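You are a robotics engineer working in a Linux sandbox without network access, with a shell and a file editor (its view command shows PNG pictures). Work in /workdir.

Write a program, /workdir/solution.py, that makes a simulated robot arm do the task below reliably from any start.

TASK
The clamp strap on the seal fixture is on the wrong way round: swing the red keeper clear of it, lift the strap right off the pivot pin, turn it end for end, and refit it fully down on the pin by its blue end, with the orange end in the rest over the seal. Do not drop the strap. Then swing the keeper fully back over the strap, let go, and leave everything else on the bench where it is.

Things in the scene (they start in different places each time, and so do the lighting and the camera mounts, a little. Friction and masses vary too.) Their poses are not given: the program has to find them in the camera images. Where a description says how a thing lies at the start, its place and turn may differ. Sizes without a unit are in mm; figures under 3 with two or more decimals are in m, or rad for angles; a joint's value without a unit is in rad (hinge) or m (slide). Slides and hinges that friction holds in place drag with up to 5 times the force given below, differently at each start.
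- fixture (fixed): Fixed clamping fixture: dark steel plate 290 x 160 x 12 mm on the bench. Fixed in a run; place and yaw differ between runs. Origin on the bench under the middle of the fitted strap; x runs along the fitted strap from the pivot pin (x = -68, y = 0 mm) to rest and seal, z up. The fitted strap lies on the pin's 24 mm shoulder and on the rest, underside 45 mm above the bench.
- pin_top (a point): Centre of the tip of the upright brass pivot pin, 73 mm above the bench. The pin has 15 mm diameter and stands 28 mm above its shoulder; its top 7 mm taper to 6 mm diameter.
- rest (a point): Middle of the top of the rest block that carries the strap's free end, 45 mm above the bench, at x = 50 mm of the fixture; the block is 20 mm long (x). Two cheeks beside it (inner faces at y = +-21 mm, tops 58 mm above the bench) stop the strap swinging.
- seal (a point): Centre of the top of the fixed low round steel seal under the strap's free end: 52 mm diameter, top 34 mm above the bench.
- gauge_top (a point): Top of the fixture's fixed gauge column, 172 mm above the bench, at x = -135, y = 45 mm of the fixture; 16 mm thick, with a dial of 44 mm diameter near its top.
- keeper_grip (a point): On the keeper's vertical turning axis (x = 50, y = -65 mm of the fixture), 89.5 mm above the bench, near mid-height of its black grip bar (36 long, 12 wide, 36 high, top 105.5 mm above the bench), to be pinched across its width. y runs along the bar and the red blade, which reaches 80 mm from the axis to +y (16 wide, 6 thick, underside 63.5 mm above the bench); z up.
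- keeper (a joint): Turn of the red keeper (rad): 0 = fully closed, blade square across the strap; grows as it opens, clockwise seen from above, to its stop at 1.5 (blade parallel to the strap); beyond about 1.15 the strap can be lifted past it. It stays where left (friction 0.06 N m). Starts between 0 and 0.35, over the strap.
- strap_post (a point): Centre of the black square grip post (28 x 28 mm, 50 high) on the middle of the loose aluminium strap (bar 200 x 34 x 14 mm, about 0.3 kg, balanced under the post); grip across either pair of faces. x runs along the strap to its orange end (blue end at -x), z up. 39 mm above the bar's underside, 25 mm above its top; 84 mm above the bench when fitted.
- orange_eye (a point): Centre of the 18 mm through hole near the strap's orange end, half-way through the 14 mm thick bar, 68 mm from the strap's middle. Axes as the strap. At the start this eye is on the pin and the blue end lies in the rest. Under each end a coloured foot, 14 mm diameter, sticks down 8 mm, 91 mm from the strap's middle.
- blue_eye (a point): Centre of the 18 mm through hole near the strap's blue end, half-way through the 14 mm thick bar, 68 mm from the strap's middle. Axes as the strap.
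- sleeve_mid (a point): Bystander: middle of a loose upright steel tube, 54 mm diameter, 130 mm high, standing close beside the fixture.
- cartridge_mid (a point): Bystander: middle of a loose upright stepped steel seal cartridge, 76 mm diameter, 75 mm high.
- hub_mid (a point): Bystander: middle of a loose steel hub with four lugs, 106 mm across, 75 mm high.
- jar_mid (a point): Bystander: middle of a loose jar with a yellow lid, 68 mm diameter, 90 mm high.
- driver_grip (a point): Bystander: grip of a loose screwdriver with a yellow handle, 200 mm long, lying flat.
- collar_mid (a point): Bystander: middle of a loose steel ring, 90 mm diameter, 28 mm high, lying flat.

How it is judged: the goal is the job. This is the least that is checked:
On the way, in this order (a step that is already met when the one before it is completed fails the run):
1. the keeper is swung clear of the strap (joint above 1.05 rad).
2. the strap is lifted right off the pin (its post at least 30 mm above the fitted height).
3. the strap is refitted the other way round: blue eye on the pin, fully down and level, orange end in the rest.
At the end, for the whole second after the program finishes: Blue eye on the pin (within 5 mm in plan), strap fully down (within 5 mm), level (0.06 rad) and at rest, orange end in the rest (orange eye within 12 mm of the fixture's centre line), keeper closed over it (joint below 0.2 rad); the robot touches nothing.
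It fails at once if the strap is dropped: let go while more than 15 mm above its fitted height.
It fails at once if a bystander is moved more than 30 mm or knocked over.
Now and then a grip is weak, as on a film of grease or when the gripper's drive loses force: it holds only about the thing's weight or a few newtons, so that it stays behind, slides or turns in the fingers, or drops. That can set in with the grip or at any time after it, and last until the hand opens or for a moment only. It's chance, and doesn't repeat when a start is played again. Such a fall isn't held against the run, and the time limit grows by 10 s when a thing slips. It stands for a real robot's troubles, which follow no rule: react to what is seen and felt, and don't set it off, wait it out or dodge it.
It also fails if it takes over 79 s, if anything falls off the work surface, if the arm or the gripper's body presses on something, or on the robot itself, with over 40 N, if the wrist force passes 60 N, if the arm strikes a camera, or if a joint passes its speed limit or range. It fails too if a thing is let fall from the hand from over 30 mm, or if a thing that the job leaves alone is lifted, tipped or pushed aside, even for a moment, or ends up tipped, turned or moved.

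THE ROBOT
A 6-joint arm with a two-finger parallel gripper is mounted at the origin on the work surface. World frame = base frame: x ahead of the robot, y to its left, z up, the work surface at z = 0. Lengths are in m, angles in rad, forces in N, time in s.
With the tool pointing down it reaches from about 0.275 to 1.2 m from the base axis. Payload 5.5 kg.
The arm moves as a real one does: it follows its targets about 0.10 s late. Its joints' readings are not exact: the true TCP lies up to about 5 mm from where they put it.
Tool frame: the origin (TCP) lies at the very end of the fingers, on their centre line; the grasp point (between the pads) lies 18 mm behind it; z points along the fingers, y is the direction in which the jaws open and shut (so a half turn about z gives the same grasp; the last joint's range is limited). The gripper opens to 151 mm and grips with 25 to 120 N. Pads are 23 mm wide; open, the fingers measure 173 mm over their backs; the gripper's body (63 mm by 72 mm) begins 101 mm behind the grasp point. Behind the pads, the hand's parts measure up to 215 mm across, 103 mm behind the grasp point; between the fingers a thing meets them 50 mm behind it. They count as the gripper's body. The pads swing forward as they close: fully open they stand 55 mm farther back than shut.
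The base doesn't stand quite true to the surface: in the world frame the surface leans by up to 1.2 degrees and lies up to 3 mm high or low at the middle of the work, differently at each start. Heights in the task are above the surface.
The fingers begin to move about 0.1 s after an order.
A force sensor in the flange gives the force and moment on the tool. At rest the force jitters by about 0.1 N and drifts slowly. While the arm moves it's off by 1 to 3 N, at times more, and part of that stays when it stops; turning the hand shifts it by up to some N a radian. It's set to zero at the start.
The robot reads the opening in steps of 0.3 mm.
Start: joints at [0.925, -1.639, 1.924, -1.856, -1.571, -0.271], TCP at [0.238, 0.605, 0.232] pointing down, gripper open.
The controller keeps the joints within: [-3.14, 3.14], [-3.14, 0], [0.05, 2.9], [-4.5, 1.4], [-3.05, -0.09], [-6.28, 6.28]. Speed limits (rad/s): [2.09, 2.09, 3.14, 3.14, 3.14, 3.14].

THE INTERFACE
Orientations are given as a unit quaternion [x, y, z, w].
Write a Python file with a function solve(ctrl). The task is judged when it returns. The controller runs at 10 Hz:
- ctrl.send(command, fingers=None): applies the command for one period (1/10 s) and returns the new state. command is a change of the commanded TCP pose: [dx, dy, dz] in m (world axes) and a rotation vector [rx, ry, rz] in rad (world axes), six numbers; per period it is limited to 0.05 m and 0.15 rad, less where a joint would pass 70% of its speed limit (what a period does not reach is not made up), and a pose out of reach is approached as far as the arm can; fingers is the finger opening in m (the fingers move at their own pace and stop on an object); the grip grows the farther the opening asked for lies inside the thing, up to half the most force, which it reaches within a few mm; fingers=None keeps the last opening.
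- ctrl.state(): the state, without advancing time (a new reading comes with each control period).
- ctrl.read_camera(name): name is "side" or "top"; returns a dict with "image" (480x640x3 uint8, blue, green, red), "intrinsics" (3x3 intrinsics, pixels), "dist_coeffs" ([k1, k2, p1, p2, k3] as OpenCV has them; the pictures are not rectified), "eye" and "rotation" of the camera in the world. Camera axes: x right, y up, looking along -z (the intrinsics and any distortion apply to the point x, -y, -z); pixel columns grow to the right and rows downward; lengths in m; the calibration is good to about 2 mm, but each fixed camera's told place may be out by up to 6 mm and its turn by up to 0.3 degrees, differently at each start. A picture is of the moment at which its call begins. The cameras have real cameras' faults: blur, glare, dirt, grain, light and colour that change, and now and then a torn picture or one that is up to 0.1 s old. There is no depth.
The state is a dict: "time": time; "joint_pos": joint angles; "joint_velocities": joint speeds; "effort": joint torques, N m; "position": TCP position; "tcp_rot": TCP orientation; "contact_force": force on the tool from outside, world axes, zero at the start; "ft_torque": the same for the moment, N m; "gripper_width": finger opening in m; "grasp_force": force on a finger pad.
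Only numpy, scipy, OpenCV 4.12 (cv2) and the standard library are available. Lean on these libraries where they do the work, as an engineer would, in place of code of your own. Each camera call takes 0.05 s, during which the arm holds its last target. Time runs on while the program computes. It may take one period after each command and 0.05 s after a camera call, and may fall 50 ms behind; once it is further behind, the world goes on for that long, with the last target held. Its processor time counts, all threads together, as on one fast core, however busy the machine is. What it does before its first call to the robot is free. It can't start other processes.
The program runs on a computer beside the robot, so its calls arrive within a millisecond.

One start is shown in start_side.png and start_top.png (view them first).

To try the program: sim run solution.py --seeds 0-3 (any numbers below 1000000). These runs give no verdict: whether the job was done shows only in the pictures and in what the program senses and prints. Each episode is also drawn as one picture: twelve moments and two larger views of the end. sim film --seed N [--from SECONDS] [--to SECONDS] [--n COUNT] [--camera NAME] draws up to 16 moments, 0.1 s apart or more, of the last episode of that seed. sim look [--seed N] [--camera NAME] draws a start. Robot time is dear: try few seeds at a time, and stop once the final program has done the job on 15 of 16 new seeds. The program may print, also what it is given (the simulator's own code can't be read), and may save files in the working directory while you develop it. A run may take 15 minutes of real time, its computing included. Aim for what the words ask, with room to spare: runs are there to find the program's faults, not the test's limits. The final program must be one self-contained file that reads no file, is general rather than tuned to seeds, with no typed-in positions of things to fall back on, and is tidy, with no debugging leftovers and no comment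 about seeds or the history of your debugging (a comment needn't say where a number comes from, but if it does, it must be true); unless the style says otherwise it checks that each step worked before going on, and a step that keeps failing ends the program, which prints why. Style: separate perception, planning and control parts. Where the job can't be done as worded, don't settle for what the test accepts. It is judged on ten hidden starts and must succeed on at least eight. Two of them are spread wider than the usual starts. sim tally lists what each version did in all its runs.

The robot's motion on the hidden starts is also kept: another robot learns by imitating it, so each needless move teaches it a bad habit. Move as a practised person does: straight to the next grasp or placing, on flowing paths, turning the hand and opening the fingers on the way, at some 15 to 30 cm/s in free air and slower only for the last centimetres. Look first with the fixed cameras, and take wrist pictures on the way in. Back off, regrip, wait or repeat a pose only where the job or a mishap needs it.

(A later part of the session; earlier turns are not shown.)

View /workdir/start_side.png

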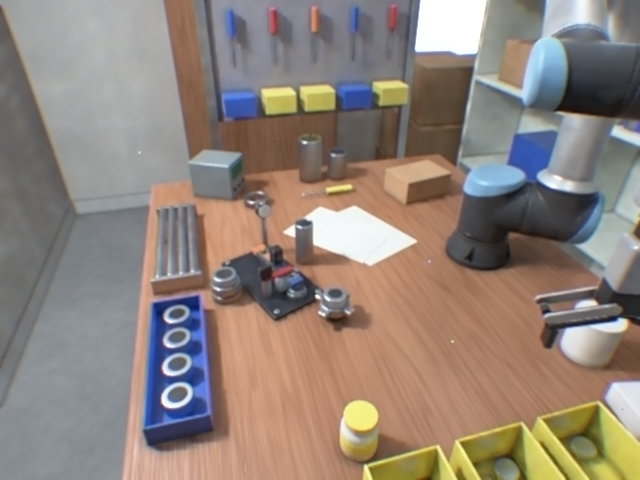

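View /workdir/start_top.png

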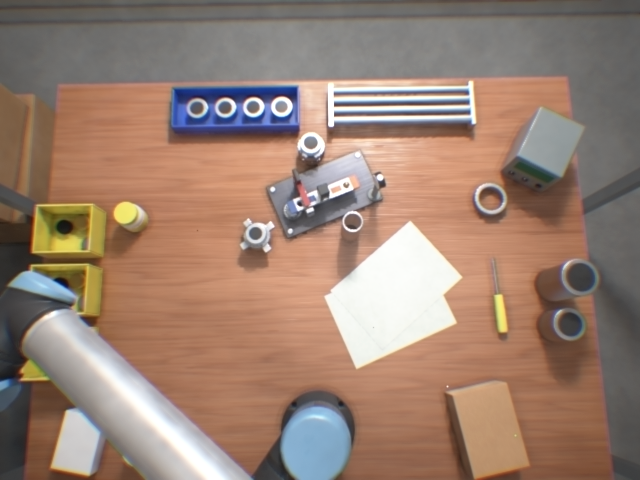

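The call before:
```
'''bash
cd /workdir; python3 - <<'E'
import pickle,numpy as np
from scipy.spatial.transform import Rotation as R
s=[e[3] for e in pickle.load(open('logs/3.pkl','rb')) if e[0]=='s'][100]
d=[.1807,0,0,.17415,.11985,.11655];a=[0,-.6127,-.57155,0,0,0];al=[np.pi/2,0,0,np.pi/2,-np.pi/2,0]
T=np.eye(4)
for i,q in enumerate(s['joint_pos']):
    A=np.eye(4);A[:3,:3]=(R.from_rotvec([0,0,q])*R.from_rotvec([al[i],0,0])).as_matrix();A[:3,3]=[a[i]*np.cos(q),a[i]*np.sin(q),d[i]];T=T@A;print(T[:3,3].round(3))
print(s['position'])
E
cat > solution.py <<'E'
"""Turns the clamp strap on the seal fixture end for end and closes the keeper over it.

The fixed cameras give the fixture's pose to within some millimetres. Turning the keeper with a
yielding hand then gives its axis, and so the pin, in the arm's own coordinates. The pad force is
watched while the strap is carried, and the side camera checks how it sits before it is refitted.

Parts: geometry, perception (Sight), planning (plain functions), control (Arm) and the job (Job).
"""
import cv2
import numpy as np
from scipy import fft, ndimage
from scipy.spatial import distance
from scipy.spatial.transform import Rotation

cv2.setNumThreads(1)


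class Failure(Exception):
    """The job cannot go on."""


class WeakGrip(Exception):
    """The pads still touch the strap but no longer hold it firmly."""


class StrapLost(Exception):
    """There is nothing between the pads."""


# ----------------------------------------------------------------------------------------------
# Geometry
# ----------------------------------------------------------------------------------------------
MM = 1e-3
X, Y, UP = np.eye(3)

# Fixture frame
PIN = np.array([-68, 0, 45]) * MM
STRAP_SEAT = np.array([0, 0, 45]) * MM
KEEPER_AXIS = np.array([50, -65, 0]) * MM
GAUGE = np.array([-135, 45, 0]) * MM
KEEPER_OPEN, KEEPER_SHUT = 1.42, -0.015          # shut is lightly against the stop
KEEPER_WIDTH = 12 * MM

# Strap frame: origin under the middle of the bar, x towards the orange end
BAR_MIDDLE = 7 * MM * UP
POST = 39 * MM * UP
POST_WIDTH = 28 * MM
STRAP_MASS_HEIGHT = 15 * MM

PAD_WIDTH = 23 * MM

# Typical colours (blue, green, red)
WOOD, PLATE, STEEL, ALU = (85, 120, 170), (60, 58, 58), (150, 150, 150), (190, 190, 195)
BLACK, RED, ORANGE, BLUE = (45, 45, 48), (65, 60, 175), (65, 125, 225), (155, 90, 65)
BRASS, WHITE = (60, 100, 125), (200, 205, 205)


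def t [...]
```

```text
[0.    0.    0.181]
[ 0.042 -0.028  0.791]
[-0.357  0.234  0.477]
[-0.452  0.088  0.477]
[-0.552  0.154  0.477]
[-0.552  0.154  0.36 ]
[ 0.55158918 -0.15384316  0.07776122]
seed 21: stopped at 13.64 s: the program stopped with an error, or used up its computing time (13.64 s, 0.39 s of it while the program computed)
  peaks (forces smoothed over 0.04 s; joint_speed as a share of its limit): {'wrist_N': 26.98, 'joint_speed': 0.46}
  printed:
    Traceback (most recent call last):
      File "/workdir/dev/dev.py", line 1220, in solve
        _solve(l)
        ~~~~~~^^^
      File "/workdir/dev/dev.py", line 1190, in solve
        Job(ctrl).run()
        ~~~~~~~~~~~~~^^
      File "/workdir/dev/dev.py", line 945, in run
        self.refit(strap.moved(self.fixture.p - before.p))
        ~~~~~~~~~~^^^^^^^^^^^^^^^^^^^^^^^^^^^^^^^^^^^^^^^^
      File "/workdir/dev/dev.py", line 1017, in refit
        strap = self.move_strap(strap)
      File "/workdir/dev/dev.py", line 1040, in move_strap
        self.seat(goal)
        ~~~~~~~~~^^^^^^
      File "/workdir/dev/dev.py", line 1100, in seat
        self.look_at_grip()
        ~~~~~~~~~~~~~~~~~^^
      File "/workdir/dev/dev.py", line 1093, in look_at_grip
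        self.grip = hand.inv() * self.sight.held_strap(self.keeper, self.held, hand, self.grip_doubtful)
                                 ~~~~~~~~~~~~~~~~~~~~~^^^^^^^^^^^^^^^^^^^^^^^^^^^^^^^^^^^^^^^^^^^^^^^^^^
      File "/workdir/dev/dev.py", line 569, in held_strap
        NOTE('held', (expected.inv()*best).p*1e3, (expected.inv()*best).r.as_rotvec(), evidence(best), evidence(expected), doubtful) #DEV
        ~~~~^^^^^^^^^^^^^^^^^^^^^^^^^^^^^^^^^^^^^^^^^^^^^^^^^^^^^^^^^^^^^^^^^^^^^^^^^^^^^^^^^^^^^^^^^^^^^^^^^^^^^^^^^^^^^^^^^^^^^^^^
      File "/workdir/dev/dev.py", line 1215, in note
        if len(a)>1 and a[0]!='ease': print('%.1f'%s.t,*[np.round(x,3) if not isinstance(x,str) else x for x in a])
                                                         ~~~~~~~~^^^^^
    numpy._core._exceptions._UFuncOutputCastingError: Cannot cast ufunc 'multiply' output from dtype('float64') to dtype('bool') with casting rule 'same_kind'
    0.0 fix [ 0.61 -0.01  0.  ] 0.871 0.362
    6.9 axis [-0.5  -9.06  0.  ] 1.413
    9.2 pinch post [ 0.  0. 27.] 0.0
seed 21 drawn, picture: /workdir/pics/film_31_21.png
seed 14: stopped at 13.57 s: the program stopped with an error, or used up its computing time (13.57 s, 0.23 s of it while the program computed)
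  peaks (forces smoothed over 0.04 s; joint_speed as a share of its limit): {'wrist_N': 14.51, 'joint_speed': 0.49}
  printed:
    Traceback (most recent call last):
      File "/workdir/dev/dev.py", line 1220, in solve
        _solve(l)
        ~~~~~~^^^
      File "/workdir/dev/dev.py", line 1190, in solve
        Job(ctrl).run()
        ~~~~~~~~~~~~~^^
      File "/workdir/dev/dev.py", line 945, in run
        self.refit(strap.moved(self.fixture.p - before.p))
        ~~~~~~~~~~^^^^^^^^^^^^^^^^^^^^^^^^^^^^^^^^^^^^^^^^
      File "/workdir/dev/dev.py", line 1017, in refit
        strap = self.move_strap(strap)
      File "/workdir/dev/dev.py", line 1040, in move_strap
        self.seat(goal)
        ~~~~~~~~~^^^^^^
      File "/workdir/dev/dev.py", line 1100, in seat
        self.look_at_grip()
        ~~~~~~~~~~~~~~~~~^^
      File "/workdir/dev/dev.py", line 1093, in look_at_grip
        self.grip = hand.inv() * self.sight.held_strap(self.keeper, self.held, hand, self.grip_doubtful)
                                 ~~~~~~~~~~~~~~~~~~~~~^^^^^^^^^^^^^^^^^^^^^^^^^^^^^^^^^^^^^^^^^^^^^^^^^^
      File "/workdir/dev/dev.py", line 569, in held_strap
        NOTE('held', (expected.inv()*best).p*1e3, (expected.inv()*best).r.as_rotvec(), evidence(best), evidence(expected), doubtful) #DEV
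        ~~~~^^^^^^^^^^^^^^^^^^^^^^^^^^^^^^^^^^^^^^^^^^^^^^^^^^^^^^^^^^^^^^^^^^^^^^^^^^^^^^^^^^^^^^^^^^^^^^^^^^^^^^^^^^^^^^^^^^^^^^^^
      File "/workdir/dev/dev.py", line 1215, in note
        if len(a)>1 and a[0]!='ease': print('%.1f'%s.t,*[np.round(x,3) if not isinstance(x,str) else x for x in a])
                                                         ~~~~~~~~^^^^^
    numpy._core._exceptions._UFuncOutputCastingError: Cannot cast ufunc 'multiply' output from dtype('float64') to dtype('bool') with casting rule 'same_kind'
    0.0 fix [ 0.51 -0.12 -0.  ] 2.188 0.195
    6.8 axis [-1.15 -4.57  0.  ] 1.417
    9.1 pinch post [ 0.  0. 27.] -0.0
seed 14 drawn, picture: /workdir/pics/film_32_14.png
  3.1 p [  85.9   82.7  167.8] -0.54 F [   0.1    1.9    0.1] T [  -0.4   -0.0   -0.4] w 46.0 g  0
  3.2 p [  78.9   53.7  164.7] -0.50 F [   0.5    0.6    0.6] T [  -0.5    0.2   -0.3] w 46.0 g  0
  3.3 p [  71.9   24.7  161.6] -0.47 F [   0.3    1.4    0.7] T [  -0.6    0.0   -0.3] w 46.0 g  0
  3.4 p [  65.0   -4.0  158.6] -0.43 F [  -0.5    1.2   -0.6] T [  -0.9   -0.0   -0.5] w 46.0 g  0
  3.5 p [  58.6  -30.1  155.4] -0.40 F [   0.4    0.2   -0.3] T [  -2.4    0.5   -0.2] w 46.0 g  0
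  3.6 p [  53.9  -49.7  150.8] -0.38 F [  -0.5   -0.2    0.5] T [  -3.4    0.5   -0.5] w 46.0 g  0
  3.7 p [  51.2  -60.7  143.0] -0.37 F [  -0.6    0.3    0.9] T [  -3.0    0.6   -0.5] w 46.0 g  0
  3.8 p [  50.3  -64.6  131.2] -0.36 F [  -0.3    0.5    0.9] T [  -1.8    0.4   -0.4] w 46.0 g  0
  3.9 p [  50.1  -65.1  116.6] -0.36 F [  -0.3    1.2    0.4] T [  -0.6    0.1   -0.2] w 46.0 g  0
  4.0 p [  50.0  -65.0  102.2] -0.36 F [   0.1    1.7    0.2] T [  -0.5    0.3   -0.3] w 46.0 g  0
  4.1 p [  49.9  -64.8   91.1] -0.36 F [  -0.8    1.2   -0.6] T [  -0.5    0.2   -0.3] w 46.0 g  0
  4.2 p [  49.9  -64.7   84.6] -0.36 F [  -0.2    1.0   -0.7] T [  -0.5    0.1   -0.3] w 46.0 g  0
  4.3 p [  49.9  -64.8   82.3] -0.36 F [  -0.2    1.2    0.1] T [  -0.7    0.1   -0.4] w 46.0 g  0
pinch keeper
  4.4 p [  50.0  -64.9   82.0] -0.36 F [   0.1    1.3    0.1] T [  -0.6    0.2   -0.4] w 46.0 g  0
  4.5 p [  50.0  -65.0   82.0] -0.36 F [   0.2    1.3    0.8] T [  -0.6    0.1   -0.2] w 34.3 g  0
  4.6 p [  50.0  -65.0   82.0] -0.36 F [  -0.1    1.3    0.5] T [  -0.6    0.2   -0.3] w 31.6 g  0
  4.7 p [  50.0  -65.0   82.0] -0.36 F [  -0.1    1.2    0.4] T [  -0.6    0.2   -0.3] w 29.0 g  0
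  4.8 p [  50.0  -65.0   82.0] -0.36 F [   0.3    1.3    0.4] T [  -0.6    0.2   -0.3] w 26.4 g  0
  4.9 p [  50.0  -65.0   82.0] -0.36 F [  -0.1    1.5    0.3] T [  -0.5    0.0   -0.4] w 24.0 g  0
  5.0 p [  49.8  -65.0   82.0] -0.36 F [  -2.1    2.7    3.0] T [   5.4    9.6   -0.1] w 21.7 g  1
  5.1 p [  49.2  -64.8   82.1] -0.36 F [ -11.2    8.5   12.5] T [  28.4   45.1    0.3] w 19.3 g  7
  5.2 p [  48.1  -64.3   82.1] -0.36 F [  -5.8    5.9    7.0] T [  19.1   27.1   -0.1] w 16.7 g  4
  5.3 p [  46.1  -63.5   82.1] -0.36 F [   0.1    1.1    0.4] T [  -0.4    0.7   -0.2] w 14.1 g  0
  5.4 p [  45.7  -63.4   82.1] -0.36 F [   1.3    1.7    1.3] T [   1.2   -2.0    0.3] w 11.7 g  8
  5.5 p [  45.7  -63.4   82.4] -0.36 F [   0.1    4.1    6.7] T [  11.2    2.3    1.4] w 10.0 g 37
swing
  5.6 p [  45.7  -63.4   82.4] -0.36 F [   0.8    2.7    4.7] T [   6.0    0.9    1.9] w 10.0 g 37
  5.7 p [  45.7  -63.4   82.5] -0.37 F [   2.7    0.2    0.2] T [  -5.0   -6.9    2.5] w 10.0 g 36
  5.8 p [  45.9  -63.4   82.5] -0.41 F [   5.7   -3.7   -4.3] T [ -15.4  -20.0    3.1] w 10.0 g 36
  5.9 p [  46.3  -63.5   82.5] -0.47 F [  10.1   -5.6   -7.4] T [ -23.7  -35.2    3.5] w 10.0 g 36
  6.0 p [  46.9  -63.9   82.5] -0.57 F [  11.9   -6.5   -7.2] T [ -28.0  -43.1    3.9] w 10.0 g 36
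  6.1 p [  47.7  -64.4   82.4] -0.68 F [  11.4   -5.1   -4.6] T [ -25.9  -40.1    3.6] w 10.0 g 36
  6.2 p [  48.5  -65.1   82.4] -0.80 F [   9.5   -3.9   -2.1] T [ -21.7  -32.8    3.6] w 10.0 g 36
  6.3 p [  49.2  -65.8   82.3] -0.91 F [   7.0   -4.0   -0.1] T [ -18.9  -25.4    3.4] w 10.0 g 37
  6.4 p [  49.8  -66.6   82.3] -1.03 F [   6.0   -3.3    0.8] T [ -17.8  -19.5    3.4] w 10.0 g 37
  6.5 p [  50.3  -67.5   82.3] -1.14 F [   4.6   -4.3    1.3] T [ -18.1  -15.2    3.4] w 10.0 g 37
  6.6 p [  50.6  -68.4   82.3] -1.25 F [   5.1   -4.2    1.2] T [ -17.5  -11.5    3.2] w 10.0 g 37
  6.7 p [  50.9  -69.1   82.3] -1.34 F [   2.5   -3.9    2.6] T [ -15.9   -7.9    3.1] w 10.0 g 37
  6.8 p [  50.9  -69.6   82.3] -1.39 F [   1.5   -3.3    2.3] T [ -14.4   -4.6    3.0] w 10.0 g 37
  6.9 p [  51.0  -69.8   82.3] -1.41 F [   1.5   -3.4    1.9] T [ -13.3   -2.5    3.2] w 10.0 g 37
axis [  -0.5   -9.1    0.0] 1.4131404772390441
  7.0 p [  51.0  -69.9   82.3] -1.42 F [   1.0   -2.9    1.6] T [ -12.4   -1.8    3.1] w 10.0 g 37
  7.1 p [  50.8  -69.2   82.1] -1.42 F [  -0.3   -0.3   -0.3] T [   0.1    0.1    0.2] w 24.3 g  0
  7.2 p [  50.7  -69.0   84.3] -1.42 F [   0.3   -0.7   -0.7] T [   0.1    0.3    0.2] w 40.4 g  0
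  7.3 p [  50.6  -68.9   91.8] -1.42 F [   0.3   -1.5   -2.3] T [  -0.1   -0.1    0.2] w 41.9 g  0
  7.4 p [  50.7  -69.1  104.2] -1.42 F [   0.3   -1.5   -0.3] T [  -0.3   -0.2    0.2] w 41.9 g  0
  7.5 p [  50.4  -68.9  116.5] -1.41 F [   0.3   -1.1    1.0] T [  -0.7   -0.3    0.1] w 41.9 g  0
  7.6 p [  48.7  -67.2  123.8] -1.36 F [   0.2   -0.7    0.9] T [  -1.0   -0.4   -0.1] w 41.9 g  0
  7.7 p [  45.3  -63.4  125.9] -1.28 F [   0.7   -0.7    0.9] T [  -0.7   -0.3    0.0] w 41.9 g  0
  7.8 p [  40.4  -57.9  126.0] -1.17 F [   0.5    0.1    0.2] T [  -0.5    0.1   -0.1] w 41.9 g  0
  7.9 p [  34.9  -51.8  126.0] -1.03 F [   0.8    0.3   -0.1] T [  -0.3   -0.0    0.0] w 41.9 g  0
  8.0 p [  29.2  -45.5  126.0] -0.89 F [   0.9    0.9    0.1] T [  -0.4    0.0   -0.2] w 41.9 g  0
  8.1 p [  23.4  -39.2  126.0] -0.75 F [   0.7    0.8   -0.2] T [  -0.4    0.2   -0.4] w 41.9 g  0
  8.2 p [  17.7  -32.9  126.0] -0.61 F [   0.5    0.7   -0.1] T [  -0.5    0.2   -0.4] w 41.9 g  0
  8.3 p [  12.0  -26.6  126.0] -0.47 F [   0.8    0.9   -0.4] T [  -0.7    0.0   -0.4] w 41.9 g  0
  8.4 p [   6.3  -20.4  126.0] -0.33 F [   0.2    0.5    0.0] T [  -0.4    0.1   -0.3] w 41.9 g  0
  8.5 p [   1.0  -14.5  125.8] -0.20 F [  -0.6    1.6    0.4] T [  -0.4    0.3   -0.2] w 41.9 g  0
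  8.6 p [  -3.2  -10.0  124.0] -0.10 F [  -0.7    1.1    0.7] T [  -0.1    0.3   -0.3] w 41.9 g  0
  8.7 p [  -5.8   -7.1  118.3] -0.03 F [   0.4    1.1    0.2] T [  -0.2    0.4   -0.2] w 41.9 g  0
  8.8 p [  -6.9   -6.0  108.1] -0.01 F [  -1.0    1.6    0.3] T [  -0.5    0.2   -0.4] w 41.9 g  0
  8.9 p [  -7.2   -5.6   95.2] -0.00 F [  -0.6    1.5   -0.2] T [  -0.5   -0.1   -0.4] w 41.9 g  0
  9.0 p [  -7.3   -5.4   83.7] -0.00 F [  -0.4    2.3   -0.9] T [  -0.6   -0.0   -0.5] w 41.9 g  0
  9.1 p [  -7.4   -5.2   75.9] -0.00 F [  -0.4    1.6   -0.5] T [  -0.6    0.1   -0.5] w 41.9 g  0
  9.2 p [  -7.4   -5.2   72.6] -0.00 F [   0.1    1.7   -0.5] T [  -0.6    0.2   -0.3] w 41.9 g  0
pinch post [   0.0    0.0   27.0] 1.4124500153760508e-30
  9.3 p [  -7.3   -5.4   72.0] -0.00 F [  -0.3    1.4    0.3] T [  -0.7    0.0   -0.2] w 41.9 g  0
  9.4 p [  -7.3   -5.4   72.0] -0.00 F [  -0.1    1.7    0.4] T [  -0.7    0.0   -0.3] w 34.0 g  0
  9.5 p [  -7.3   -5.4   72.0]  0.00 F [   0.0    1.4    0.5] T [  -0.7    0.0   -0.2] w 31.6 g  0
  9.6 p [  -7.2   -5.5   72.0]  0.00 F [   0.5    1.6    0.6] T [  -0.2   -2.3   -0.3] w 29.0 g  0
  9.7 p [  -7.1   -5.7   72.3]  0.00 F [   0.9    2.1    4.1] T [   0.7    0.9   -0.6] w 27.2 g 27
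  9.8 p [  -7.1   -5.9   72.5]  0.00 F [   1.0    1.7    4.3] T [  -0.9    0.0   -0.4] w 26.4 g 60
carry
  9.9 p [  -7.1   -5.8   72.5]  0.00 F [   0.6    0.7    1.2] T [  -3.9    0.3    0.0] w 26.4 g 60
 10.0 p [  -7.3   -5.3   73.0]  0.00 F [   0.2    1.7   -4.1] T [  -0.2    0.3   -0.3] w 26.4 g 60
 10.1 p [  -7.4   -5.0   75.6] -0.00 F [   0.0    1.2   -3.8] T [  -2.0   -0.8   -0.3] w 26.4 g 60
 10.2 p [  -7.4   -5.1   81.0] -0.00 F [  -0.8    0.2   -3.9] T [  -1.7   -0.8   -0.2] w 26.4 g 60
 10.3 p [  -7.4   -5.1   87.8] -0.00 F [   0.1    1.3   -3.5] T [  -0.4    0.1   -0.3] w 26.4 g 60
 10.4 p [  -7.4   -5.2   94.5]  0.00 F [  -0.5    1.9   -3.5] T [  -0.6   -0.0   -0.5] w 26.4 g 60
 10.5 p [  -7.4   -5.1  101.6] -0.00 F [  -1.3    1.4   -4.6] T [  -0.1   -0.1   -0.5] w 26.4 g 60
 10.6 p [  -7.5   -4.9  111.9] -0.00 F [  -0.1    2.1   -4.8] T [  -0.2    0.3   -0.4] w 26.4 g 60
 10.7 p [  -7.5   -5.0  127.3] -0.00 F [  -0.2    1.6   -4.4] T [  -0.4    0.1   -0.4] w 26.4 g 60
 10.8 p [  -7.4   -5.2  146.8] -0.01 F [  -0.4    1.9   -2.7] T [  -0.9    0.0   -0.5] w 26.4 g 60
 10.9 p [  -7.3   -5.5  166.0] -0.05 F [  -0.1    1.4   -2.6] T [  -0.6   -0.2   -0.3] w 26.4 g 60
 11.0 p [  -7.2   -5.6  180.7] -0.13 F [  -0.4    2.6   -1.5] T [  -1.0    0.0   -0.5] w 26.4 g 60
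 11.1 p [  -7.2   -5.6  188.7] -0.24 F [  -0.0    0.7   -1.9] T [  -0.6   -0.1   -0.4] w 26.4 g 60
 11.2 p [  -7.3   -5.4  191.4] -0.38 F [   0.0    1.1   -3.4] T [  -0.4    0.1   -0.2] w 26.4 g 60
 11.3 p [  -7.3   -5.3  191.7] -0.51 F [   0.0    0.5   -4.2] T [  -0.2    0.0   -0.2] w 26.4 g 60
 11.4 p [  -7.4   -5.2  191.7] -0.65 F [   0.3    0.6   -3.7] T [  -0.4   -0.0   -0.4] w 26.4 g 60
 11.5 p [  -7.4   -5.2  191.7] -0.79 F [  -0.2    1.3   -3.8] T [  -0.4    0.1   -0.2] w 26.4 g 60
 11.6 p [  -7.4   -5.2  191.7] -0.93 F [   0.7    0.9   -3.4] T [  -0.3    0.2   -0.1] w 26.4 g 60
 11.7 p [  -7.4   -5.2  191.7] -1.07 F [   1.0    0.2   -4.0] T [  -0.4    0.2   -0.2] w 26.4 g 60
 11.8 p [  -7.4   -5.2  191.7] -1.21 F [  -0.2   -0.7   -3.0] T [  -0.2    0.2    0.3] w 26.4 g 60
 11.9 p [  -7.4   -5.2  191.7] -1.35 F [  -0.2   -0.3   -4.1] T [  -0.3    0.1    0.2] w 26.4 g 60
 12.0 p [  -7.4   -5.2  191.7] -1.49 F [   0.2   -0.3   -3.3] T [  -0.1    0.2    0.3] w 26.4 g 60
 12.1 p [  -7.4   -5.2  191.7] -1.63 F [   0.2   -0.5   -3.0] T [  -0.1    0.1    0.2] w 26.4 g 60
 12.2 p [  -7.4   -5.2  191.7] -1.77 F [   0.1   -0.1   -3.5] T [  -0.2    0.1    0.1] w 26.4 g 60
 12.3 p [  -7.4   -5.2  191.7] -1.91 F [  -0.3   -1.1   -3.3] T [  -0.0    0.0    0.3] w 26.4 g 60
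 12.4 p [  -7.4   -5.2  191.7] -2.05 F [  -0.1   -1.7   -3.6] T [  -0.0    0.1    0.4] w 26.4 g 60
 12.5 p [  -7.4   -5.2  191.7] -2.19 F [  -1.0   -1.1   -3.5] T [   0.0    0.1    0.4] w 26.4 g 60
 12.6 p [  -7.4   -5.2  191.7] -2.33 F [  -0.7   -1.6   -3.5] T [  -0.0    0.0    0.5] w 26.4 g 60
 12.7 p [  -7.4   -5.2  191.7] -2.47 F [  -1.2   -0.5   -3.7] T [  -0.0   -0.0    0.4] w 26.4 g 60
 12.8 p [  -7.4   -5.2  191.5] -2.61 F [  -1.0   -0.9   -3.3] T [  -0.1   -0.2    0.6] w 26.4 g 60
 12.9 p [  -7.3   -5.3  190.4] -2.75 F [  -1.9   -1.4   -2.5] T [  -0.2   -0.3    0.7] w 26.4 g 60
 13.0 p [  -7.3   -5.4  185.9] -2.89 F [  -2.3   -1.5   -1.8] T [  -0.3   -0.2    0.3] w 26.4 g 60
 13.1 p [  -7.2   -5.5  176.7] -3.01 F [  -1.6   -1.1   -2.5] T [   0.1   -0.3    0.5] w 26.4 g 60
 13.2 p [  -7.3   -5.4  163.4] -3.09 F [  -2.5   -1.4   -2.2] T [   0.0   -0.4    0.4] w 26.4 g 60
 13.3 p [  -7.3   -5.2  148.8] -3.13 F [  -2.1   -1.0   -3.2] T [   0.1   -0.2    0.2] w 26.4 g 60
 13.4 p [  -7.4   -5.1  136.3] -3.14 F [  -1.4   -0.5   -3.8] T [   0.1   -0.2    0.3] w 26.4 g 60
 13.5 p [  -7.5   -4.9  128.0] -3.14 F [  -2.4   -0.6   -4.4] T [   0.3   -0.3    0.4] w 26.4 g 60
 13.6 p [  -7.5   -4.9  124.4] -3.14 F [  -2.2   -1.8   -3.1] T [   0.4   -0.2    0.2] w 26.4 g 60
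c side
held [   0.0   -1.8   -1.7] [  -0.0   -0.0   -0.0] 681.4251 626.665 False
```

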